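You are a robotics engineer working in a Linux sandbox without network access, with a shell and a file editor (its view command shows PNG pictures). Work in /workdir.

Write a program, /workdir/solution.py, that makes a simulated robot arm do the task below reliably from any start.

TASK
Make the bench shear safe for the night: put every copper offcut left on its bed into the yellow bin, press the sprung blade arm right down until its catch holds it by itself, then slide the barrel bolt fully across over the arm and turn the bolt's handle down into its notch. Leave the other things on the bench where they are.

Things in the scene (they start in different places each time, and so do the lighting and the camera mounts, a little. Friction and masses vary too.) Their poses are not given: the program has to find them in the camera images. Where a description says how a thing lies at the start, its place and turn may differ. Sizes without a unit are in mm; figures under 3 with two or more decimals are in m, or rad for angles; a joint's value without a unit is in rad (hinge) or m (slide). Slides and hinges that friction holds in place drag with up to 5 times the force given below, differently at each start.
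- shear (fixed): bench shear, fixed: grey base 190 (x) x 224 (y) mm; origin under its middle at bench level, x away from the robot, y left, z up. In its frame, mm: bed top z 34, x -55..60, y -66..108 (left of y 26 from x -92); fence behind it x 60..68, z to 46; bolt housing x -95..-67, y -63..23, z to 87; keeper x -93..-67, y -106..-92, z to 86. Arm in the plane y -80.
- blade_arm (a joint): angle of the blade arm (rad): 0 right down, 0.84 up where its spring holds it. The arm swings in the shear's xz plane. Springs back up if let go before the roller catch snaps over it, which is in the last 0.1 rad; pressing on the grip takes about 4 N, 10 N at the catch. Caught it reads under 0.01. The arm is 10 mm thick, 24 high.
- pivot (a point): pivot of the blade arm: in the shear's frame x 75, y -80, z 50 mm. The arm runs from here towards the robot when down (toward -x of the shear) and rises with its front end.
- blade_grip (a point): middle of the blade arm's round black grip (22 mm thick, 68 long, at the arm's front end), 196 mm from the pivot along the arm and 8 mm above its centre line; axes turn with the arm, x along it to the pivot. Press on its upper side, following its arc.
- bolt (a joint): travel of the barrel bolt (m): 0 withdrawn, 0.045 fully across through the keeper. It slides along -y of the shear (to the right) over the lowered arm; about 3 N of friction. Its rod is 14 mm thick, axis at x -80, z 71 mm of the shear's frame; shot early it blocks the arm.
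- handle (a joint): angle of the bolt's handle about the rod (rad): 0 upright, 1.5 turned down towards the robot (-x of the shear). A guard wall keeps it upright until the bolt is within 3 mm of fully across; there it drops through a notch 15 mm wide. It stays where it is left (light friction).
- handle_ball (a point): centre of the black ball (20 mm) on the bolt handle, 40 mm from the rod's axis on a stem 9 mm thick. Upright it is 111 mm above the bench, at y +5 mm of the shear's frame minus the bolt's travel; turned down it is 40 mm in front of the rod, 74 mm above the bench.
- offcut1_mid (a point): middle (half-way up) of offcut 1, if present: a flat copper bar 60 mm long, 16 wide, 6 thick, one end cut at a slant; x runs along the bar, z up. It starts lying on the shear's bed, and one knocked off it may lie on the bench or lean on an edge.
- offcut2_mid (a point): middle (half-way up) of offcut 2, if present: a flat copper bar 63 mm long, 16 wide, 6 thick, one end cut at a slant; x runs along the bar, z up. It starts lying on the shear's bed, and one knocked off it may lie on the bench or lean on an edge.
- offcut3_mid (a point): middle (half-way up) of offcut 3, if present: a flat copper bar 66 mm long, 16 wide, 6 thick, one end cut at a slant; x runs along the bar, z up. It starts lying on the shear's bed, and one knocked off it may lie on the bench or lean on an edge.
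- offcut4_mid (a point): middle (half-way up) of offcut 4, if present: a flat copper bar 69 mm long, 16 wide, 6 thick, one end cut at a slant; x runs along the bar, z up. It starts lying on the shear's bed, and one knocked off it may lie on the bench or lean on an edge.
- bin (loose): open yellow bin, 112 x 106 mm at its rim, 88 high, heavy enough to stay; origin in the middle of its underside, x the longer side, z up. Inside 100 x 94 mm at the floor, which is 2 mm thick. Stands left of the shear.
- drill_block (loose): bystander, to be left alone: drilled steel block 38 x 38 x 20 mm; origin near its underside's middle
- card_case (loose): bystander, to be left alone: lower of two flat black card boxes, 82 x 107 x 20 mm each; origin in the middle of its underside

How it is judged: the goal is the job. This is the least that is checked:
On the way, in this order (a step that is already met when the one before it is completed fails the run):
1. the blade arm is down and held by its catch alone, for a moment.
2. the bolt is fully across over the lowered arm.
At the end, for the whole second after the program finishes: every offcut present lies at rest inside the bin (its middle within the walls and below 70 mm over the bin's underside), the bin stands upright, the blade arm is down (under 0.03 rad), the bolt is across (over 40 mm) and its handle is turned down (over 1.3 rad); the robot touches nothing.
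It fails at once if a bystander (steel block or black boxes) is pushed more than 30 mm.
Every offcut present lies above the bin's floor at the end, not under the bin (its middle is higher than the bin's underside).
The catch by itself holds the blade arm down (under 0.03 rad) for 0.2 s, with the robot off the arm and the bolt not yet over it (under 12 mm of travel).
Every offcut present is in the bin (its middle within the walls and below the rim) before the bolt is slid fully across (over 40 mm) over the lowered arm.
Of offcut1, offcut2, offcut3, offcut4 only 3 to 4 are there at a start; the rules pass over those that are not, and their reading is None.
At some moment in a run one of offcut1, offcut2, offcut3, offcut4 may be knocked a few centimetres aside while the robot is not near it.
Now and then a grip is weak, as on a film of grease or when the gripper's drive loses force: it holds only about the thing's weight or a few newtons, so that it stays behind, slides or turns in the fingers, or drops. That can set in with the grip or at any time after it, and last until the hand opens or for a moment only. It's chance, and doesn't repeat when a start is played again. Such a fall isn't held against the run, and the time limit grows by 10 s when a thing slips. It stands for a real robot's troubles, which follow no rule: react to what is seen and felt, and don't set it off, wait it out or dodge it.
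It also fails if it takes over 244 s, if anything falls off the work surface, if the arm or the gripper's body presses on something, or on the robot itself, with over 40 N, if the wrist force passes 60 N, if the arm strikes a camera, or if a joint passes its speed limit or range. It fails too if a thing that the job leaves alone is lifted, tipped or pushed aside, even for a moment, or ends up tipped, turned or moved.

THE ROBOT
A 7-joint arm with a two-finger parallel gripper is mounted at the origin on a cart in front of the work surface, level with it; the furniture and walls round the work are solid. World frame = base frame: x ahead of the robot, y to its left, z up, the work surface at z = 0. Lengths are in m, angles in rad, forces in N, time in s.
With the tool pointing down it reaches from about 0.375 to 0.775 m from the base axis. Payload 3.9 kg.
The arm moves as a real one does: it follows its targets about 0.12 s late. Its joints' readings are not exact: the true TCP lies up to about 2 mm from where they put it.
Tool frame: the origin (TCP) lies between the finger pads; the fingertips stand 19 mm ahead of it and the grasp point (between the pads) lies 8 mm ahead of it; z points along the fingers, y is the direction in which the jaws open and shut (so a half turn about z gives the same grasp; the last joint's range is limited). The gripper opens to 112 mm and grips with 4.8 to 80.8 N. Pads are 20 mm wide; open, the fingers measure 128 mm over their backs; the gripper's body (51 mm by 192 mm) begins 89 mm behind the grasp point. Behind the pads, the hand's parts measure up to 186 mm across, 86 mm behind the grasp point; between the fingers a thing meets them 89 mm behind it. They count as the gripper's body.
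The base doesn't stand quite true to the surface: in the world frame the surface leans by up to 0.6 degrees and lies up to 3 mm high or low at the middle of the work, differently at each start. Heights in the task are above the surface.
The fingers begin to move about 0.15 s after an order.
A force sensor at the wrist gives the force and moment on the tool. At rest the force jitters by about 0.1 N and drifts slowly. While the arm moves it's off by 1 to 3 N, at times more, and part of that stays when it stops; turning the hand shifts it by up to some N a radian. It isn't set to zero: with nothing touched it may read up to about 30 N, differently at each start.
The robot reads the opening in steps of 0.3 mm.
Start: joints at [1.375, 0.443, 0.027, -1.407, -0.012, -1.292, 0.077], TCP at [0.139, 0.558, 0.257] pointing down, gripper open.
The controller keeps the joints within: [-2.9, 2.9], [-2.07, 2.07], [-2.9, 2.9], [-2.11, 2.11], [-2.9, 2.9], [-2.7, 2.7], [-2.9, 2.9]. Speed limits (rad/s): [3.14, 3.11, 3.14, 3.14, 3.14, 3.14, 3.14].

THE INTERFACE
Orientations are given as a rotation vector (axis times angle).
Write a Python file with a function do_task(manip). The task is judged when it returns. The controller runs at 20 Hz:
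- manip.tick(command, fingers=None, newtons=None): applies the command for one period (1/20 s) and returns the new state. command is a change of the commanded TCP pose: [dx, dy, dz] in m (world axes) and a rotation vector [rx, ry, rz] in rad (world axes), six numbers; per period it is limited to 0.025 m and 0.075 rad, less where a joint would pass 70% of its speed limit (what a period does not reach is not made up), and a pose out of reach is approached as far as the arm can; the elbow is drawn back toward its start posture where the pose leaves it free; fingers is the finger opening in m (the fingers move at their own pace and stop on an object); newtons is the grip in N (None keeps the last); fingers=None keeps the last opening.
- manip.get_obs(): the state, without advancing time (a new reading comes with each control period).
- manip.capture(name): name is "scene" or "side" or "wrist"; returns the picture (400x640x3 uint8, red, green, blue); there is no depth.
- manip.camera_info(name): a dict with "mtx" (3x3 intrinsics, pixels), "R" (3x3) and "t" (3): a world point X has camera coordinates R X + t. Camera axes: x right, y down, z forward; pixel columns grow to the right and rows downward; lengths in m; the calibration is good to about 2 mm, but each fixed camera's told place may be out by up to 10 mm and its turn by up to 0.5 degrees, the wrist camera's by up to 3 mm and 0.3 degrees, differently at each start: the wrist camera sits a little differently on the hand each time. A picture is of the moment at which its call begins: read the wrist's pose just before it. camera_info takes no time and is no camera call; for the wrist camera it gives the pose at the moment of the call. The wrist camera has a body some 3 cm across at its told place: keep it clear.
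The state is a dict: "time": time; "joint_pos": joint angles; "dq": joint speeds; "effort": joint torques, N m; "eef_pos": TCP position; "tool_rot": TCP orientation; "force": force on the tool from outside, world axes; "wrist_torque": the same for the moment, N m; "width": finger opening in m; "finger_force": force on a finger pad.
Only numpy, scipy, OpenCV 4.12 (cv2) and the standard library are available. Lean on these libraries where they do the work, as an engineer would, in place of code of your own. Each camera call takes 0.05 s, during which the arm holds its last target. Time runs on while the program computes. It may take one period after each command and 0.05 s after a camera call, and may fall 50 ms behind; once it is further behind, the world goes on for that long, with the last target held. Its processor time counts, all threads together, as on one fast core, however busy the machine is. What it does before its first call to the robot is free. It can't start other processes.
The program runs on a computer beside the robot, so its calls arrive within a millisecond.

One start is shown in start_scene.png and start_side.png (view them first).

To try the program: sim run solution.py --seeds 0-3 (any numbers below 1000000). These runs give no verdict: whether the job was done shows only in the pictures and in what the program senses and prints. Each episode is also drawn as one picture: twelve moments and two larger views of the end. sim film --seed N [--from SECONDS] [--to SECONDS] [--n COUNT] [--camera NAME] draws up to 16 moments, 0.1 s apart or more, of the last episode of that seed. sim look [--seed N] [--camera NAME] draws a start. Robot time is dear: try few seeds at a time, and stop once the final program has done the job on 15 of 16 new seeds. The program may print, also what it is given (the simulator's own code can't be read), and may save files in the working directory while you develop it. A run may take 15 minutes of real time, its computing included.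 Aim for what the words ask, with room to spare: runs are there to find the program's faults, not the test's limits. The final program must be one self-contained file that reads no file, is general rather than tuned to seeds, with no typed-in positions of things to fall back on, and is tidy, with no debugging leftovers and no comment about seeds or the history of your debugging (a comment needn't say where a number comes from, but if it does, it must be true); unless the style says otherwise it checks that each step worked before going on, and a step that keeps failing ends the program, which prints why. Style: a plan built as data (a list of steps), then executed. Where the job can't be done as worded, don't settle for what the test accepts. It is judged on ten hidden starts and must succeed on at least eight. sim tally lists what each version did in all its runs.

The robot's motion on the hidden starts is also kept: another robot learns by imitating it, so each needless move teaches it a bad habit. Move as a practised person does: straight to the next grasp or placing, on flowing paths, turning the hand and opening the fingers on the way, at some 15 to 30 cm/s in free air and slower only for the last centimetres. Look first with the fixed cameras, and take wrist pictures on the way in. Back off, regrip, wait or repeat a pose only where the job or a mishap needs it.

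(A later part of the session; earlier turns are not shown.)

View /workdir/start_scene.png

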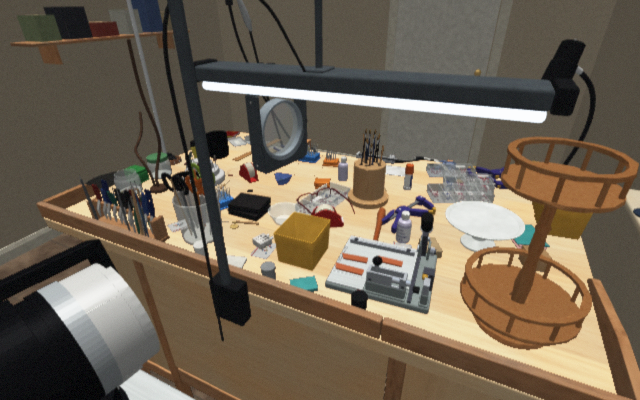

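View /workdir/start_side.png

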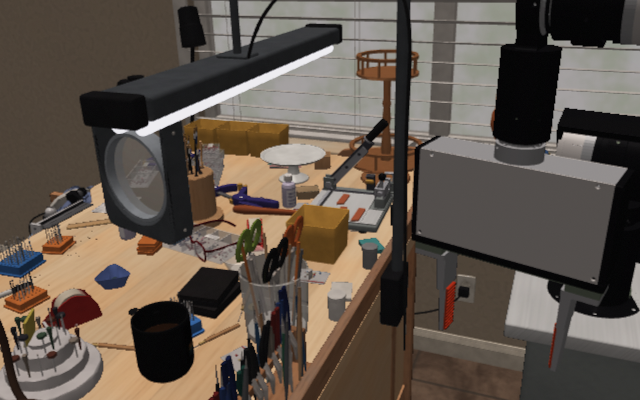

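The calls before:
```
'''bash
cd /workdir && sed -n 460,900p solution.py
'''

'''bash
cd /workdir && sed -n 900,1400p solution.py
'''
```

```text

def fit_shear(view, guess):
    """Refine the shear's pose on the edges of its bright bed; None if too few of them show."""
    spread = np.array([0.002, 0.002, 0.002, 0.01, 0.002, 0.002])
    shear = guess
    for reach in (0.005, 0.003):
        offsets, strength = edge_strength(view, shear, reach)
        good = strength.max(1) > 0.03
        if good.sum() < 25:
            return None
        points, normals = EDGE_POINTS[good], EDGE_NORMALS[good]
        edges = points + offsets[strength.argmax(1)][good, None] * normals
        found = view.project(shear.world(edges))
        across = (view.project(shear.world(edges + 0.001 * np.cross(normals, UP))) - found)[:, ::-1]
        across *= [1, -1] / np.linalg.norm(across, axis=1, keepdims=True)

        def misfit(change):
            model = view.project(Frame(guess.pose + change * spread).world(points))
            return np.r_[np.arcsinh(3 * ((model - found) * across).sum(1)) / 3, 0.5 * change]
        fit = least_squares(misfit, (shear.pose - guess.pose) / spread, max_nfev=5)
        shear = Frame(guess.pose + fit.x * spread)
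    return shear if np.median(np.abs(fit.fun[:-6])) < 0.5 else None


def bed_colour(view, shear):
    """The colour of the bare bed, which serves as white."""
    points = corners(range(-20, 56, 5), range(30, 100, 5), [34])
    colours = sample(view.image, view.project(shear.world(points))[None])[0]
    return np.median(colours[colours[:, 2] >= np.median(colours[:, 2])], 0)


def copper_hue(view, white, shear):
    """The hue of the offcuts that lie on the bed."""
    points = corners(range(-54, 56, 2), range(-60, 105, 2), [37])
    hue, saturation, _ = sample(view.hsv(white), view.project(shear.world(points))[None])[0].T
    coloured = (saturation > 0.35) & (hue < 35)
    if coloured.sum() < 100:
        raise Failure('no copper shows on the bed')
    return np.median(hue[coloured])


def fit_bin(view, white, shear, guess=None):
    """Pose of the bin from the outline of the largest yellow patch left of the shear."""
    hue, saturation, _ = cv2.split(view.hsv(white))
    zone = np.zeros_like(view.seen)
    if guess is None:
        space = shear.world(corners((-130, 160), (115, 360), (0, 90)))
    else:
        space = guess.world(BIN_CORNERS * [1.6, 1.6, 1])
    cv2.fillConvexPoly(zone, cv2.convexHull(view.project(space).astype(np.int32)), 1)
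    warm = ((hue > 29) & (hue < 60)) * zone * view.seen
    if not warm.any():
        return None
    wood, paint = np.percentile(saturation[warm > 0], [20, 95])
    yellow = warm * (saturation > 0.45 * wood + 0.55 * paint)
    yellow = cv2.morphologyEx(yellow, cv2.MORPH_OPEN, np.ones((3, 3), np.uint8))
    patches = cv2.findContours(yellow, cv2.RETR_EXTERNAL, cv2.CHAIN_APPROX_SIMPLE)[0]
    patch = max(patches, key=cv2.contourArea, default=None)
    if patch is None or cv2.contourArea(patch) < 800:
        return None
    outline, across = patch[:, 0], directions(0, 350)
    extremes = outline[(outline @ across).argmax(0)]
    across = across[:, cv2.erode(view.seen, np.ones((5, 5)))[extremes[:, 1], extremes[:, 0]] > 0]
    reach = (outline @ across).max(0) + 0.3

    def frame(p):
        return Frame([p[0], p[1], shear.origin[2], p[2], 0, 0])

    def misfit(p):
        return (view.project(frame(p).world(BIN_CORNERS)) @ across).max(0) - reach
    if guess is None:
        ray = view.rot.T @ np.linalg.solve(view.mtx, [*outline.mean(0), 1])
        middle = view.eye + ray * (BIN_HEIGHT / 2 - view.eye[2]) / ray[2]
        starts = [[*middle[:2], yaw] for yaw in (-0.4, 0.4)]
    else:
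        starts = [guess.pose[[0, 1, 3]]]
    fit = min((least_squares(misfit, p, loss='soft_l1', x_scale=[0.01, 0.01, 0.1], max_nfev=12)
               for p in starts), key=lambda fit: fit.cost)
    return frame(fit.x) if len(reach) > 20 and np.median(np.abs(fit.fun)) < 2 else None


def darkness(view, points):
    """How dark the picture is at each row of world points (0 white .. 1 black)."""
    brightness = view.image.max(2).astype(np.float32)
    return 1 - sample(brightness, view.project(points)).mean(1) / 255


def blade_is_down(view, first_view, shear):
    """Whether the place that the tip of the lowered grip takes up has turned black."""
    tip = shear.world(blade_point(0.005, np.linspace(0.212, 0.223, 5), 0.008))[None]
    return (1 - darkness(view, tip)).item() < 0.55 * (1 - darkness(first_view, tip)).item()


def ball_likeness(view, centres):
    """How much the picture looks like the black ball at each of the world points."""
    ring = np.c_[np.cos(_RING), np.sin(_RING)] @ view.rot[:2]
    shade = [darkness(view, centres[:, None] + r * ring) for r in (0.003, 0.006, 0.0085, 0.012)]
    return np.mean(shade[:3], 0) - 0.3 * shade[3]


def ball_shift(view, expected, reach):
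    """How far, across the line of sight, the ball shows from the expected world point."""
    steps = np.linspace(-reach, reach, 25) * 1000
    shifts = corners(steps, steps, [0]) @ view.rot
    return shifts[ball_likeness(view, expected + shifts).argmax()]


def bolt_state(view, shear, upright=False):
    """The bolt's travel and its handle's angle, from where the black ball is."""
    states = [(travel, 0) for travel in np.linspace(0, BOLT_TRAVEL, 31)]
    if not upright:
        states += [(BOLT_TRAVEL, angle) for angle in np.linspace(0.05, HANDLE_DOWN, 30)]
    states = np.array(states)
    return states[ball_likeness(view, shear.world(ball_point(*states.T))).argmax()]


# ---------------------------------------------------------------------------------------------
# Offcuts, in the shear's frame
# ---------------------------------------------------------------------------------------------
MAP_LOW, MAP_SIZE = mm(-220, -220), (440, 560)      # top views and height maps, 1 mm per cell
BAR_Z = BED_Z + BAR_THICK / 2


def cells(points):
    return (points[..., :2] - MAP_LOW) * 1000


class Bar:
    """An offcut: the two ends of its centre line, solved from the rays they were seen along."""

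    def __init__(self, sightings):
        self.sightings = sightings          # (eye, where the ends' rays cut the plane BAR_Z)
        outside = [off_bed(end) for end in sightings[-1][1]]
        if max(outside) < 0.008:
            height, doubt = BAR_Z, 0.0005
        else:
            height, doubt = (BAR_Z if sum(outside) < 0 else 0.012), 0.02
        fits = [self.solve_end(k, height, doubt) for k in (0, 1)]
        fits = [self.solve_end(k, BAR_THICK / 2, 0.0005) if end[2] < 0.015 else (end, misfit)
                for k, (end, misfit) in enumerate(fits)]        # a low end rests on the bench
        self.ends, self.misfit = np.array([end for end, _ in fits]), max(misfit for _, misfit in fits)
        self.middle, run = self.ends.mean(0), self.ends[1] - self.ends[0]
        self.length, self.yaw = np.linalg.norm(run[:2]), np.arctan2(run[1], run[0])
        self.along = run / np.linalg.norm(run)
        self.across = np.array([-np.sin(self.yaw), np.cos(self.yaw), 0])

    def solve_end(self, k, height, doubt):
        """End k and its misfit, given a height for it and how far that may be wrong."""
        rows, values = [UP[None] * 0.001 / doubt], [[height * 0.001 / doubt]]
        for eye, seen in self.sightings:
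            ray = (seen[k] - eye) / np.linalg.norm(seen[k] - eye)
            rows.append(np.eye(3) - np.outer(ray, ray))
            values.append(rows[-1] @ eye)
        rows, values = np.concatenate(rows), np.concatenate(values)
        end = np.linalg.lstsq(rows, values, rcond=None)[0]
        end[2] = min(end[2], 0.075)
        return end, np.abs(rows @ end - values).max()

    def points(self, inset=0.0, count=12, beyond=0.0):
        """A grid (count, 3, 3) at mid height, `inset` from the long sides and `beyond` the ends."""
        line = np.linspace(*self.ends + np.outer([-beyond, beyond], self.along), count)
        return line[:, None] + np.outer([-1, 0, 1], self.across) * (BAR_WIDTH / 2 - inset)

    def depth_of(self, points):
        """How far below the bar's top face points lie; zero for those that are beside the bar."""
        offset = points - self.middle
        over = ((np.abs(offset @ self.along) < self.length / 2 - 0.001)
                & (np.abs(offset @ self.across) < BAR_WIDTH / 2 - 0.002))
        return over * (BAR_THICK / 2 - offset @ np.cross(self.along, self.across))

    def seen_again(self, sighting):
        """This bar with a further sighting, or None if that is of something else."""
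        eye, ends = sighting
        if (ends[1] - ends[0]) @ (self.ends[1] - self.ends[0]) < 0:
            ends = ends[::-1]
        bar = Bar(self.sightings[-2:] + [(eye, ends)])
        return bar if bar.misfit < 0.003 else None


def split_patch(patch):
    """Centre lines (in cells) of the touching bars that make up a patch, best fitting first."""
    u, v = np.meshgrid(*[np.arange(-36, 37)] * 2)
    patch, lines = patch.astype(np.float32), []
    headings = directions(0, 170).T
    headings = np.r_[headings, headings @ cv2.getRotationMatrix2D((0, 0), 5, 1)[:, :2]]
    shapes = [((np.abs(u * c + v * s) < 28) * np.select(
        [np.abs(v * c - u * s) < 8, np.abs(v * c - u * s) < 11], [1, -0.5])).astype(np.float32)
        for c, s in headings]
    while len(lines) < 4:
        fits = [cv2.minMaxLoc(cv2.filter2D(patch, -1, shape, borderType=cv2.BORDER_CONSTANT))
                for shape in shapes]
        best = int(np.argmax([fit[1] for fit in fits]))
        if fits[best][1] < 330:
            break
        middle, (c, s) = np.array(fits[best][3], float), headings[best]
        lines.append(middle + np.outer([-30, 30], [c, s]))
        cv2.fillConvexPoly(patch, cv2.boxPoints(
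            (tuple(middle), (70, 18), np.degrees(np.arctan2(s, c)))).round().astype(np.int32), 0)
    return lines


def sight_bars(copper, seen):
    """Ends (2, 3) of every wholly visible bar in a top view of the copper-coloured parts.

    Nothing is looked for behind the shear or to its right: fence and blade arm bar those ways.
    """
    hidden = cv2.dilate(1 - seen, np.ones((5, 5), np.uint8))
    count, labels, stats, centres = cv2.connectedComponentsWithStats(copper)
    lines = []
    for k in range(1, count):
        left, top, wide, high, area = stats[k]
        box = np.s_[top:top + high, left:left + wide]
        patch, (x, y) = labels[box] == k, MAP_LOW + centres[k] / 1000
        if not 220 < area < 4600 or hidden[box][patch].any() or x > 0.085 or y < -0.11:
            continue
        points = np.argwhere(patch)[:, ::-1] + [left, top]
        middle, size, angle = cv2.minAreaRect(points.astype(np.float32))
        angle = np.radians(angle) + (size[0] < size[1]) * np.pi / 2
        if 35 < max(size) < 78 and 4 < min(size) < 23 and area > 0.6 * size[0] * size[1]:
            lines.append(middle + np.outer([-0.5, 0.5], [np.cos(angle), np.sin(angle)]) * max(size))
        elif area > 1100:
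            lines += [line + [left, top] for line in split_patch(patch)]
    return [np.c_[MAP_LOW + line / 1000, [BAR_Z] * 2] for line in lines]


# ---------------------------------------------------------------------------------------------
# Keeping the hand clear
# ---------------------------------------------------------------------------------------------
FINGERTIP = corners((-10, -5, 0, 5, 10), (0, 4, 8), [19])    # y from the pad's face outwards
PAD_EDGE = corners(np.linspace(-10, 10, 9), [0], [19])
FINGER = np.r_[corners((-11, 11), (0, 10), (0, -15)), corners((-13, 0, 13), (0, 9, 18), (-32, -55))]
HAND_BODY = np.r_[corners(range(-26, 27, 13), range(-96, 97, 12), [-78]),
                  corners((-26, 26), range(-96, 97, 12), range(-98, -210, -20)),
                  corners((51, 66, 81), (-9, 21), (-157, -187))]


def both_fingers(points, opening):
    """The points of one finger on both fingers; `opening` may hold one value per pose."""
    points = points + np.multiply.outer(np.asarray(opening) / 2, [0, 1, 0])[..., None, :]
    return np.concatenate([points, points * [1, -1, 1]], -2)


def placed(points, poses):
    """Points of the hand in the world, for each of the poses."""
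    return points @ hand_rotation(poses).as_matrix().transpose(0, 2, 1) + poses[:, None, :3]


class Terrain:
    """Heights of all that stands on the bench round the shear."""

    def __init__(self, shear, bin_frame, bars, blade=BLADE_UP):
        self.shear = shear
        self.heights = np.zeros(MAP_SIZE[::-1], np.float32)
        blocks = [(corners(b[:2], b[2:4], [0]), b[4] / 1000) for b in SHEAR_BLOCKS]
        for along in np.arange(0, 0.23, 0.01):
            half = 0.012 if along > 0.14 else 0.007
            piece = blade_point(blade, along + mm(0, 10, 0, 10), mm(-12, -12, 19, 19))
            blocks.append((np.r_[piece + [0, half, 0], piece - [0, half, 0]], piece[:, 2].max()))
        blocks.append((shear.local(bin_frame.world(BIN_CORNERS * 1.04)), BIN_HEIGHT))
        blocks.append((shear.local(FRONT_RAIL), FRONT_RAIL[:, 2].max()))
        for bar in bars:
            grid = bar.points(count=5, beyond=0.005)
            blocks += [(grid[k:k + 2].reshape(-1, 3), grid[k:k + 2, :, 2].max() + BAR_THICK / 2)
                       for k in range(4)]
        for points, top in sorted(blocks, key=lambda block: block[1]):
            outline = cv2.convexHull(cells(points).round().astype(np.int32))
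            cv2.fillConvexPoly(self.heights, outline, float(top))
        self.widened = {}

    def gap(self, poses, points, margin):
        """Per pose, the least height of hand points over the terrain widened by `margin` mm."""
        if margin not in self.widened:
            self.widened[margin] = cv2.dilate(self.heights, np.ones((2 * margin + 1,) * 2, np.uint8))
        spots = self.shear.local(placed(points, poses))
        index = np.clip(cells(spots).round().astype(int), 0, np.array(MAP_SIZE) - 1)
        return (spots[..., 2] - self.widened[margin][index[..., 1], index[..., 0]]).min(1)

    def way_out(self, bar):
        """The merit and vector of the pull that best frees a bar and nears the bed's middle."""
        room = cv2.distanceTransform((self.heights < bar.middle[2]).astype(np.uint8), cv2.DIST_L2, 3)
        pulls = 0.025 * np.pad(directions(0, 350).T, ((0, 0), (0, 1)))
        swept = np.concatenate([bar.points(inset=0.003).reshape(-1, 3) + share * pulls[:, None]
                                for share in (0.3, 0.6, 1)], 1)
        beside = sample(room, cells(bar.points()[:, 1] + pulls[:, None])).clip(0, 24).mean(1)
        merits = beside - 150 * np.linalg.norm(bar.middle + pulls - mm(0, 45, 37), axis=1)
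        merits -= 30 * (sample(room, cells(swept)).min(1) == 0)
        return merits.max(), pulls[merits.argmax()]

    def arch(self, poses, opening, lift, load):
        """The poses of a route, raised to an arch that clears the terrain and ends `lift` higher."""
        hand = np.r_[both_fingers(np.r_[FINGERTIP, FINGER], opening), HAND_BODY]
        gaps = np.r_[self.gap(poses[:1], hand, 7),          # it moves straight up or down at the ends
                     self.gap(poses[1:-1], np.r_[hand, load], 10),
                     self.gap(poses[-1:], np.r_[hand, load], 7).clip(max=0.02 - lift)]
        need = poses[:, 2] + np.maximum(0.02 - gaps, 0)
        hull = ConvexHull(np.r_[np.c_[np.arange(len(need)), need], [[0, -1], [len(need) - 1, -1]]])
        tops = np.sort(hull.vertices[hull.vertices < len(need)])
        return np.c_[poses[:, :2], np.interp(np.arange(len(need)), tops, need[tops]), poses[:, 3:]]


Grasp = namedtuple('Grasp', 'pose way_up opening width load')    # way_up: pose change per height


def grasp_options(bar, shear, present_yaw):
    """Ways to take a bar: hand poses, openings, widths held and costs.

    The jaws close across the bar (turning it, if they come askew) or else on its ends. The hand
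    may pitch about the jaws' axis and roll a trifle, to keep clear of the lamp and the blade arm.
    """
    holds = []                              # point, heading, width to pass, width held, cost
    for shift, skew in [*itertools.product(mm(0, -9, 9, -18, 18, -25, 25), (0, -0.18)),
                        *itertools.product(mm(0, -12, 12), (-0.7, -0.4, 0.4, 0.7))]:
        span = BAR_WIDTH + (abs(skew) > 0.2) * 0.028 * abs(skew)
        holds.append([*(bar.middle + shift * bar.along), bar.yaw + skew, span, BAR_WIDTH,
                      40 * abs(shift) + (abs(shift) > 0.02) + 4 * abs(skew) + 2 * (abs(skew) > 0.2)])
    for shift in mm(0, -5, 5, -10, 10):
        holds.append([*(bar.middle + shift * bar.across), bar.yaw + np.pi / 2, bar.length + 0.002,
                      bar.length, 3 + 40 * abs(shift)])
    hold, slack, pitch, roll = combinations(range(len(holds)), mm(14, 7), np.arange(-12, 13) * 0.05,
                                            (0, -0.04))
    holds = np.array(holds)[hold]
    yaw = wrap(holds[:, 3] + shear.yaw - 1.3, np.pi) + 1.3
    tilts = np.c_[pitch * np.sin(yaw) + roll * np.cos(yaw), roll * np.sin(yaw) - pitch * np.cos(yaw)]
    towards_lamp = tilts[:, 1] - tilts[:, 0]
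    costs = (holds[:, 6] + 0.6 * (slack < 0.01) + 2 * np.abs(pitch) + 40 * np.abs(roll)
             + 0.8 * np.abs(yaw - present_yaw) + 30 * np.maximum(towards_lamp, 0))
    keep = towards_lamp < 0.11
    poses = hand_pose(shear.world(holds[keep, :3]), yaw[keep], tilts[keep])
    return poses, (holds[:, 4] + slack)[keep], holds[keep, 5], costs[keep]


def drag_options(bar, pull, shear):
    """Ways to drag a bar by the vector `pull`: moves (N, 3 poses, 6) and costs.

    The closed fingertips ride on top of the bar; the hand leans further as it nears the lamp.
    """
    along, across, turn, *tilt = combinations(mm(0, -12, 12, -24, 24), mm(0, -6, 6), (0, 0.8, 1.4, 1.7),
                                              np.arange(-1, 8) * 0.06, np.arange(-2, 2) * 0.12)
    spots = bar.middle + np.outer(along, bar.along) + np.outer(across, bar.across)
    moves = []
    for share in (0, 0.5, 1):
        tilts = np.transpose(tilt) + [2.5 * share * pull[1], 0]
        over = BAR_THICK / 2 + 0.008 * np.linalg.norm(tilts, axis=1)    # an edge touches first
        moves.append(hand_pose(shear.world(spots + share * pull + np.outer(over, UP)),
                               shear.yaw + turn, tilts))
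    return np.stack(moves, 1), 40 * np.abs(along) + 150 * np.abs(across) + 3 * np.hypot(*tilt) - turn


# ---------------------------------------------------------------------------------------------
# The job
# ---------------------------------------------------------------------------------------------
class Job:
    """What is known of the scene, and the steps that act on it."""

    def __init__(self, manip):
        self.manip, self.arm = manip, Arm(manip)
        self.camera_offset = np.zeros(3)
        self.shear = self.bin = self.white = self.hue = None
        self.first_view = self.first_ball = None
        self.clutter = np.zeros(MAP_SIZE[::-1], np.uint8)
        self.bars = []                      # offcuts known to lie outside the bin
        self.unplaced = 0                   # offcuts that were lost from sight
        self.wary = False                   # there has been a mishap since the last offcut went in
        self.drags = 0
        self.blade = BLADE_UP
        self.ball = np.zeros(2)             # bolt travel, handle angle
        self.has_ball = False
        self.unloaded = None                # the force reading just before the ball was gripped

    # ----- seeing

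    def picture(self, name):
        state, info = self.manip.get_obs(), self.manip.camera_info(name)
        view = View(self.manip.capture(name), info)
        if name == 'wrist':
            rot = Rotation.from_rotvec(state['tool_rot']).as_matrix()
            view.eye = view.eye + rot @ self.camera_offset
            view.seen[int(view.project(rot @ BODY_EDGE + state['eef_pos'])[1]):] = 0
            for part in FINGER_OUTLINES:
                for finger in np.split(both_fingers(part, state['width']), 2):
                    view.hide(finger @ rot.T + state['eef_pos'])
        return view

    def glance(self, first=False, survey=False):
        """Take a wrist picture without stopping, and bring shear, bin and offcuts up to date."""
        view = self.picture('wrist')
        shear = fit_shear(view, align_shear(view, self.shear) if first else self.shear)
        self.shear = shear or self.shear
        self.arm.tick()
        if survey:                          # the whole bed and the bin are in view
            if not shear or on_black_parts(view, black_spots(view), shear.origin[None], shear.yaw) < 0.2:
                raise Failure('the wrist camera does not show the shear')
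            self.white = bed_colour(view, shear)
            self.hue = copper_hue(view, self.white, shear)
            self.bin = fit_bin(view, self.white, shear, self.bin) or self.bin
            self.arm.tick()
            self.note_clutter(view)
        self.track_bars(view)
        self.arm.tick()
        return view

    def mapped(self, view, mask):
        """A mask of the picture as seen from above, at the height of the offcuts on the bed."""
        layer = view.top_view(mask.astype(np.float32), self.shear, MAP_LOW, MAP_SIZE, 0.001, BAR_Z)
        return (layer > 0.5).astype(np.uint8)

    def note_clutter(self, view):
        """Remember where reddish things stand, so that none is later taken for a fallen offcut."""
        hue, saturation, _ = cv2.split(view.hsv(self.white))
        reddish = self.mapped(view, ((hue < self.hue + 6) | (hue > 330)) & (saturation > 0.3))
        reddish = cv2.morphologyEx(reddish, cv2.MORPH_OPEN, np.ones((5, 5), np.uint8))
        self.clutter |= cv2.dilate(reddish, np.ones((31, 31), np.uint8))

    def may_be_offcut(self, ends):
        """Away from the shear, a copper bar counts only if it is new and an offcut is missing."""
        middle = ends.mean(0)
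        column, row = cells(middle).astype(int)
        return off_bed(middle) < 0.045 or (self.unplaced and not self.clutter[row, column])

    def track_bars(self, view):
        """Match the copper bars in a wrist picture with those already known."""
        hue, saturation, value = cv2.split(view.hsv(self.white))
        copper = self.mapped(view, (np.abs(hue - self.hue) < 5.5) & (saturation > 0.3) & (value > 0.1))
        view.hide(FRONT_RAIL)
        in_view = self.mapped(view, view.seen)      # an offcut reaching behind the bin still counts
        view.hide(self.bin.world(BIN_CORNERS * 1.03))
        seen = self.mapped(view, view.seen)
        copper = cv2.morphologyEx(copper * seen, cv2.MORPH_OPEN, np.ones((3, 3), np.uint8))
        eye, old, bars = self.shear.local(view.eye), list(self.bars), []
        for ends in sight_bars(copper, in_view):
            known = next((bar for bar in old if bar.seen_again((eye, ends))), None)
            if known:
                old.remove(known)
                bars.append(known.seen_again((eye, ends)))
            elif self.may_be_offcut(ends):
                bars.append(Bar([(eye, ends)]))
        for bar in old:                     # keep those that this picture does not speak against
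            points = bar.points(inset=0.004)[1:-1]
            points = eye + (points - eye) * (BAR_Z - eye[2]) / (points[..., 2:] - eye[2])
            visible = sample(seen, cells(points)) > 0
            doubled = any(np.linalg.norm(bar.middle[:2] - new.middle[:2]) < 0.012 for new in bars)
```

```text
            doubled = any(np.linalg.norm(bar.middle[:2] - new.middle[:2]) < 0.012 for new in bars)
            still_there = visible.sum() < 6 or sample(copper, cells(points))[visible].mean() > 0.7
            if still_there and not doubled:
                bars.append(bar)
        self.unplaced = max(0, self.unplaced + len(self.bars) - len(bars))
        self.bars = bars

    def scene(self):
        """A scene picture and the shear's pose in it, corrected for that camera's error."""
        shift = ball_shift(self.first_view, self.shear.world(self.first_ball), 0.024)
        return self.picture('scene'), Frame(self.shear.pose + np.r_[shift, 0, 0, 0])

    def terrain(self, without=None):
        return Terrain(self.shear, self.bin, [b for b in self.bars if b is not without], self.blade)

    def over_shear(self, point, back=0.0):
        """The hand, its tips at a point of the shear's frame and its camera on the left."""
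        return hand_pose(self.shear.world(point), self.shear.yaw + np.pi / 2,
                         -back * self.shear.rot[:2, 1])

    def route_to(self, goal, opening, lift=0.0, start=None, load=np.zeros((0, 3))):
        """A free route from over `start` (or the set point) to `lift` or more over `goal`.

        Where the elbow would brush the lamp post, the wrist leans away from it on the way.
        """
        start, terrain = self.arm.setpoint if start is None else start, self.terrain()
        routes = np.array([terrain.arch(way(start, goal, 13, lean), opening, lift, load)
                           for lean in (0, 0.04, 0.08, 0.13, 0.2)])
        gaps = route_clearance(self.arm.posture, np.insert(routes, 0, start, axis=1))[:, :-1]
        shortfall = np.linalg.norm(np.maximum(ARM_GAP_WANTED - gaps, 0), axis=1)
        best = np.argmax(shortfall < shortfall.min() + 0.002)
        if gaps[best].min() < 0.003:
            raise Failure('there is no way past the lamp')
        return routes[best]

    def look_first(self):
        """Find shear and bin with the scene camera, and calibrate the wrist camera."""
        self.camera_offset = np.zeros(3)
        self.camera_offset = wrist_camera_offset(self.picture('wrist'), self.manip.get_obs())
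        view = self.first_view = self.picture('scene')
        self.shear = search_shear(view)
        self.white = bed_colour(view, self.shear)
        self.bin = fit_bin(view, self.white, self.shear)
        if self.bin is None:
            raise Failure('the scene camera does not show the bin')

    def come_round_lamp(self):
        """Swing over to the work, taking wrist pictures on the way down."""
        arm = self.arm
        knots = np.r_[[arm.setpoint], WAY_ROUND_LAMP]
        gone = np.r_[0, np.cumsum(np.linalg.norm(np.diff(knots[:, :3], axis=0), axis=1))]
        arm.plan((CubicSpline(gone, knots, bc_type='natural')(np.linspace(0, gone[-1], 60)), FAST))
        for height, first in ((0.55, True), (0.46, False)):
            arm.run(lambda: arm.position[1] < 0 and arm.position[2] < height)
            view = self.glance(first, survey=True)
        self.ball = bolt_state(view, self.shear, upright=True)
        self.first_ball = ball_point(*self.ball)
        self.unplaced = max(self.unplaced, 3 - len(self.bars))
        arm.fingers(0.03)
        arm.run(lambda: len(arm.queue) < 3)

    def look_round(self):
        """Rise over the shear to find offcuts that are not where they were."""
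        arm = self.arm
        for spot in (mm(-40, -10, 235), mm(-40, 70, 215)):
            goal = self.over_shear(spot)
            arm.plan((self.route_to(goal, arm.width), FAST))
            arm.run(lambda: np.linalg.norm(arm.position - goal[:3]) < 0.08)
            self.glance()
            arm.run()
            self.glance()
            if not self.unplaced:
                return
        print('An offcut that was lost from sight shows nowhere outside the bin.')
        self.unplaced = 0

    # ----- offcuts

    def safest(self, start, moves, costs):
        """Index and cost of the cheapest move (N, poses, 6) that keeps the arm from the furniture."""
        routes = way(raised(start, 0.04), raised(moves[:, 0], 0.06), 6, lean=0.1)
        gaps = route_clearance(self.arm.posture, np.concatenate([routes, moves], 1))
        on_the_way, there = gaps[:, :4].min(1), gaps[:, 4:].min(1)
        costs = costs + 300 * np.maximum(ARM_GAP_WANTED - there, 0)
        costs[(there < ARM_GAP_LEAST) | (on_the_way < ARM_GAP_LEAST / 2)] = np.inf
        return costs.argmin(), costs.min()

    def cheapest_free(self, terrain, moves, openings, costs):
        """Index of the cheapest move that has room for fingers, hand and arm; None if none has."""
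        order = np.argsort(costs)[:np.isfinite(costs).sum()]
        best, lowest = None, np.inf
        for batch in np.split(order, range(50, len(order), 50)):
            if not len(batch) or costs[batch[0]] > lowest:
                break
            self.arm.tick()
            for poses in moves.swapaxes(0, 1):
                fingers = terrain.gap(poses[batch], both_fingers(FINGER, openings[batch]), 2)
                batch = batch[(fingers > 0.002) & (terrain.gap(poses[batch], HAND_BODY, 7) > 0.005)]
                if not len(batch):
                    break
            else:
                index, cost = self.safest(self.arm.command, moves[batch], costs[batch])
                if cost < lowest:
                    best, lowest = batch[index], cost
        return best

    def choose_grasp(self, bar):
        """The best grasp of an offcut, fingertips just over what it lies on; None if there is none."""
        terrain = self.terrain(without=bar)
        poses, openings, widths, costs = grasp_options(bar, self.shear, self.arm.setpoint[3])
        tips = both_fingers(FINGERTIP, openings)
        poses[:, 2] += np.maximum(0.0007 - terrain.gap(poses, tips, 1), -0.006)
        edges = self.shear.local(placed(both_fingers(PAD_EDGE, widths - BAR_WIDTH), poses))
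        bite = bar.depth_of(edges).reshape(len(poses), 2, -1).max(2).min(1)
        costs += 1.0 * (terrain.gap(poses, tips, 3) < 0) + 300 * np.maximum(0.0045 - bite, 0)
        costs[bite < 0.002] = np.inf
        best = self.cheapest_free(terrain, poses[:, None], openings, costs)
        if best is None:
            return None
        pose, rotation = poses[best], hand_rotation(poses[best])
        way_up = UP if off_bed(bar.middle) < 0 else rotation.apply(UP)      # slant past the bin's rim
        load = rotation.inv().apply(self.shear.world(bar.ends) - pose[:3])
        return Grasp(pose, np.r_[way_up / way_up[2], 0, 0, 0], openings[best], widths[best], load)

    def choose_drag(self):
        """An offcut and the move that drags it to where it can be grasped."""
        self.drags += 1
        if self.drags > 2 * TRIES:
            raise Failure('dragging does not bring an offcut within reach')
        ways = [(*self.terrain(without=bar).way_out(bar), bar) for bar in self.bars]
        for _, pull, bar in sorted(ways, key=lambda way_out: -way_out[0]):
            terrain = self.terrain(without=bar)
            moves, costs = drag_options(bar, pull, self.shear)
            for margin, least in ((2, 0.002), (6, -0.035)):     # more room beside high walls
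                costs[terrain.gap(moves[:, 0], both_fingers(FINGERTIP, 0.0), margin) < least] = np.inf
            best = self.cheapest_free(terrain, moves, np.zeros(len(moves)), costs)
            if best is not None:
                return bar, moves[best]
        raise Failure('there is no room for the hand at an offcut')

    def drag_clear(self, bar, move):
        """Press the closed fingertips on an offcut that is too hemmed in to grasp, and pull it out."""
        arm, goal = self.arm, move[0]
        arm.fingers(0.0, 30)
        arm.plan((self.route_to(goal, 0.03, lift=0.05), FAST), (raised(goal, 0.006), NEAR),
                 (raised(goal, -0.008), 0.01))
        arm.run(lambda: arm.position[2] < goal[2] + 0.012)
        unloaded = arm.force.copy()
        arm.run(arm.feeler(UP, 3))
        arm.stop_here(-0.0004 * UP)
        arm.plan((arm.setpoint + move - goal, CREEP))
        arm.run(lambda: np.linalg.norm((arm.force - unloaded) / [15, 15, 40]) > 1)
        arm.stop_here()
        arm.plan((raised(arm.setpoint, 0.04), NEAR))
        arm.run(lambda: not arm.queue)
        self.bars.remove(bar)
        self.unplaced += 1

    def reach_for_offcut(self):
        """Come down over the next offcut, checking on the way that it still lies there.

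        Returns the offcut and its grasp, or None twice if it has moved or had to be dragged.
        """
        arm, planned_on = self.arm, self.shear
        for bar in sorted(self.bars, key=lambda bar: 0.2 * bar.middle[0] - bar.middle[1]):
            grasp = self.choose_grasp(bar)
            if grasp:
                break
        else:
            self.drag_clear(*self.choose_drag())
            return None, None
        over = grasp.pose + 0.035 * grasp.way_up
        route = self.route_to(over, grasp.opening, lift=0.025)
        arm.plan((route, FAST), (over, NEAR))
        arm.wait(0.3)                       # leave the bin before the fingers spread
        arm.fingers(grasp.opening)
        arm.run(lambda: np.linalg.norm(arm.position - route[-1, :3]) < 0.03 or not arm.queue)
        self.glance()
        now = min(self.bars, key=lambda b: np.linalg.norm(b.middle - bar.middle), default=None)
        if now is None or np.linalg.norm(now.middle - bar.middle) > 0.004 \
                or abs(wrap(now.yaw - bar.yaw, np.pi)) > 0.08:
            arm.queue.clear()
            return None, None
        shift = self.shear.world(now.middle) - planned_on.world(bar.middle)
        return now, grasp._replace(pose=grasp.pose + np.r_[shift, 0, 0, 0])

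    def pick(self, grasp):
        """Go down until the fingertips all but touch what the offcut lies on, and close.

        After a mishap the pictures say less surely where things are, so the fingertips feel their way.
        """
        arm = self.arm
        goal = raised(grasp.pose, -0.007 if self.wary else 0)
        arm.plan((grasp.pose + np.outer((0.035, 0.01), grasp.way_up), NEAR),
                 (grasp.pose, 0.018 if self.wary else CREEP), (goal, 0.012))
        arm.run(lambda: arm.position[2] < grasp.pose[2] + 0.02)
        touched = arm.feeler(UP, 4)
        arm.run(touched)
        arm.wait(0.3, lambda: touched() or arm.position[2] < goal[2] + 0.0012)
        if touched():
            arm.stop_here(0.0006 * UP)
            if arm.position[2] > grasp.pose[2] + 0.0035:
                raise Failure('a fingertip landed on something at the offcut')
        if not 0.004 < arm.close(25) < grasp.width + 0.006:
            raise Failure('the fingers did not close on the offcut')

    def carry_to_bin(self, grasp):
        """Carry the offcut into the bin's mouth, the wrist leaning away from the lamp."""
        arm = self.arm
        held, start = arm.width, raised(arm.setpoint, 0.04)
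        turns = np.transpose(combinations(np.linspace(start[3], 1.4, 3), (0.1, 0.2, 0.3, 0.4, 0.5),
                                          (-0.1, -0.2, -0.3, -0.4)))
        goals = np.c_[np.zeros((len(turns), 3)), turns]
        height = 0.072 if held < 0.03 else 0.092                # wide fingers stay over the rim
        goals[:, :3] = self.bin.world(height * UP) - hand_rotation(goals).apply(grasp.load.mean(0))
        costs = np.linalg.norm(turns - start[3:], axis=1)
        best, cost = self.safest(arm.setpoint, goals[:, None], costs)
        if np.isinf(cost):
            raise Failure('the arm cannot reach the bin past the lamp')
        goal = goals[best]
        load = np.r_[grasp.load, [[0, 0, TIP + 0.025]]]         # it may swing down in the fingers
        route = self.route_to(goal, held, start=start, load=load)
        arm.plan(([start, route[0]], NEAR), (route, FAST), (goal, NEAR))

        def dropped():
            return arm.width < 0.004
        arm.run(lambda: dropped() or np.linalg.norm(arm.position[:2] - goal[:2]) < 0.015)
        if dropped():
            arm.halt()
            raise Failure('the offcut slipped out of the fingers')
        bumped = arm.feeler(UP, 7)
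        arm.run(lambda: bumped() or np.linalg.norm(arm.command - goal) < 0.01)
        if bumped():
            arm.stop_here(0.003 * UP)
            self.unplaced += 1              # it may have met the rim: look for it afterwards
        arm.fingers(max(held + 0.012, 0.03))
        arm.wait(0.5, lambda: arm.width > held + 0.001)

    def bin_offcut(self):
        """Put the next offcut in the bin, if one is left."""
        arm = self.arm
        for _ in range(TRIES + 1):
            if self.unplaced:
                self.look_round()
            if not self.bars:
                return
            bar, grasp = self.reach_for_offcut()
            if bar is not None:
                break
            self.wary = True
        else:
            raise Failure('an offcut does not come to lie where the hand can take it')
        self.bars.remove(bar)
        on_bed = off_bed(bar.middle) < 0
        self.wary |= not on_bed
        try:
            self.pick(grasp)
            self.carry_to_bin(grasp)
            self.wary = False
        except Failure:
            self.wary = True
            if on_bed and arm.width < 0.004 and np.linalg.norm(arm.position - grasp.pose[:3]) < 0.04:
                self.bars.append(bar)       # it stayed behind
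            else:
                self.unplaced += 1
            arm.fingers(grasp.opening)
            arm.wait(0.3, lambda: arm.width < 0.004 or arm.width > grasp.width + 0.002)
            arm.plan((arm.command + 0.04 * grasp.way_up, NEAR))
            arm.run(lambda: not arm.queue)
            raise

    # ----- blade arm and bolt

    def on_grip(self, angle):
        """The closed fingers with their near edge on top of the blade arm's grip.

        While the arm is up the hand leans back a little, which keeps its body from the light bar.
        """
        return self.over_shear(blade_point(angle, 0.2, 0.019) + mm(8, 0, 0), back=0.1 * angle)

    def leave_bed_clear(self):
        """Head for the blade arm's grip, making sure on the way that no offcut is left."""
        arm = self.arm
        for _ in range(5):
            goal = raised(self.on_grip(BLADE_UP), 0.025)
            arm.plan((self.route_to(goal, 0.03), FAST))
            for distance in (0.16, 0.07):
                arm.run(lambda: np.linalg.norm(arm.position - goal[:3]) < distance)
                arm.fingers(0.0, 30)
                self.glance()
            if not self.bars:
                return
            self.bin_offcut()
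        raise Failure('offcuts are still lying outside the bin')

    def latch_blade(self):
        """Press the grip down along its arc, ease off, and look whether it stays down."""
        arm = self.arm
        arm.run(lambda: not arm.queue)
        arc = [self.on_grip(angle) for angle in np.linspace(BLADE_UP, 0.06, 16)]
        stopped = arm.feeler(UP, 18)
        arm.plan((arc[0], 0.1), (arc, NEAR), (self.on_grip(-0.03), CREEP))
        arm.run(lambda: stopped() or arm.position[2] < self.on_grip(0.012)[2])
        arm.halt()
        way_back = [pose for pose in arc[::-1] if pose[2] > arm.position[2]]
        arm.plan(([*way_back, raised(arc[0], 0.03)], NEAR))
        arm.run(lambda: arm.position[2] > self.on_grip(0.17)[2])
        view, shear = self.scene()
        if not blade_is_down(view, self.first_view, shear):
            arm.run()
            raise Failure('the catch does not hold the blade arm')
        self.blade = 0.0

    def on_ball(self, travel, angle):
        """The hand with the ball between its fingertips and its jaws along the bolt.

        While the handle stands up the wrist leans back, which keeps the elbow from the lamp.
        """
        tilt = -0.2 * (1 - angle / HANDLE_DOWN) * self.shear.rot[:2, 1]
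        return hand_pose(self.shear.world(ball_point(travel, angle)), self.shear.yaw, tilt, TIP - 0.009)

    def take_ball(self):
        """Come down round the ball and close until it is caged; a firm grip would bind."""
        arm = self.arm
        goal = self.on_ball(*self.ball)
        arm.fingers(0.032)
        arm.plan((self.route_to(goal, 0.032, lift=0.04), FAST),
                 (raised(goal, 0.025), NEAR))
        arm.run(lambda: not arm.queue)
        self.glance()
        goal = self.on_ball(*self.ball)
        arm.plan((goal, 0.08))
        landed = arm.feeler(UP, 8)
        arm.run(lambda: landed() or arm.position[2] < goal[2] + 0.004)
        if landed():
            arm.stop_here()
            self.let_go_ball()
            raise Failure('a fingertip landed on the bolt')
        self.unloaded = arm.force.copy()
        arm.fingers(BALL_SIZE, 30)
        arm.wait(0.5, lambda: arm.width < BALL_SIZE + 0.005)
        self.has_ball = True

    def let_go_ball(self):
        """Open, rise clear of the bolt, and see how it stands."""
        arm = self.arm
        arm.fingers(0.03)
        self.has_ball = False
        arm.wait(0.5, lambda: arm.width > BALL_SIZE + 0.001)
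        arm.plan((raised(arm.setpoint, 0.06), NEAR))
        arm.run()
        self.ball = bolt_state(*self.scene())

    def shoot_bolt(self):
        """Slide the bolt by its ball until the end stop is felt; the ball stays in the fingers."""
        arm = self.arm
        self.take_ball()
        back = self.shear.rot[:, 1]
        blocked = arm.feeler(back, 30)
        arm.plan((self.on_ball(max(self.ball[0], BOLT_TRAVEL - 0.003), 0), 0.07),
                 (self.on_ball(BOLT_TRAVEL + 0.012, 0), 0.02))

        def travel():
            return (self.on_ball(0, 0)[:3] - arm.position) @ back - (arm.width - BALL_SIZE) / 2
        arm.run(lambda: blocked() or travel() > BOLT_TRAVEL - 0.006)
        stopped = arm.feeler(back, 5)
        felt = arm.run(lambda: blocked() or (stopped() and travel() > BOLT_TRAVEL - 0.003))
        reached = travel()
        arm.stop_here()
        if not felt or reached < BOLT_TRAVEL - 0.003:
            self.let_go_ball()
            raise Failure('the bolt does not slide fully across')
        self.ball = np.array([min(reached, BOLT_TRAVEL + 0.001), 0])

    def turn_handle(self):
        """Swing the ball down about the rod, in a grip light enough to let it turn, and let go."""
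        arm = self.arm
        if not self.has_ball:               # the ball was let go after an earlier try
            self.shoot_bolt() if self.ball[1] < 0.2 else self.take_ball()
        travel, angle = self.ball
        arm.fingers(0.0, 8)
        arc = [self.on_ball(travel, a) for a in np.linspace(min(angle, 1.4), 1.4, 14)]
        arm.plan((np.array(arc), 0.07), (self.on_ball(travel, HANDLE_DOWN + 0.3), 0.03))

        def down():
            push, height = arm.force - self.unloaded, arm.position[2]
            return (height < self.on_ball(travel, HANDLE_DOWN + 0.12)[2] or np.linalg.norm(push) > 30
                    or (height < self.on_ball(travel, 1.4)[2] and push[2] > 8))
        arm.run(down) or arm.wait(0.6, down)
        arm.stop_here()
        self.let_go_ball()
        if self.ball[1] < 1.35:
            raise Failure('the handle is not down in its notch')


Step = namedtuple('Step', 'name action tries')


def make_plan(job):
    """The steps of the job. Each checks its own result and raises Failure if that is wrong."""
    return [
        Step('find the shear and the bin', job.look_first, TRIES),
        Step('come round the lamp', job.come_round_lamp, 1),
        *[Step(f'bin offcut {k} (if there is one)', job.bin_offcut, TRIES + 2) for k in (1, 2, 3, 4)],
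        Step('make sure the bed is clear', job.leave_bed_clear, TRIES),
        Step('latch the blade arm', job.latch_blade, TRIES),
        Step('shoot the bolt', job.shoot_bolt, TRIES),
        Step('turn the handle down', job.turn_handle, TRIES),
    ]


def do_task(manip):
    job = Job(manip)
    for step in make_plan(job):
        for _ in range(step.tries):
            try:
                step.action()
                break
            except Failure as failure:
                print(f'{step.name}: {failure}')
        else:
            print(f'Stopped: could not {step.name}.')
            job.arm.run()
            return
    print('Done: offcuts binned, blade arm latched, bolt across, handle down.')
```

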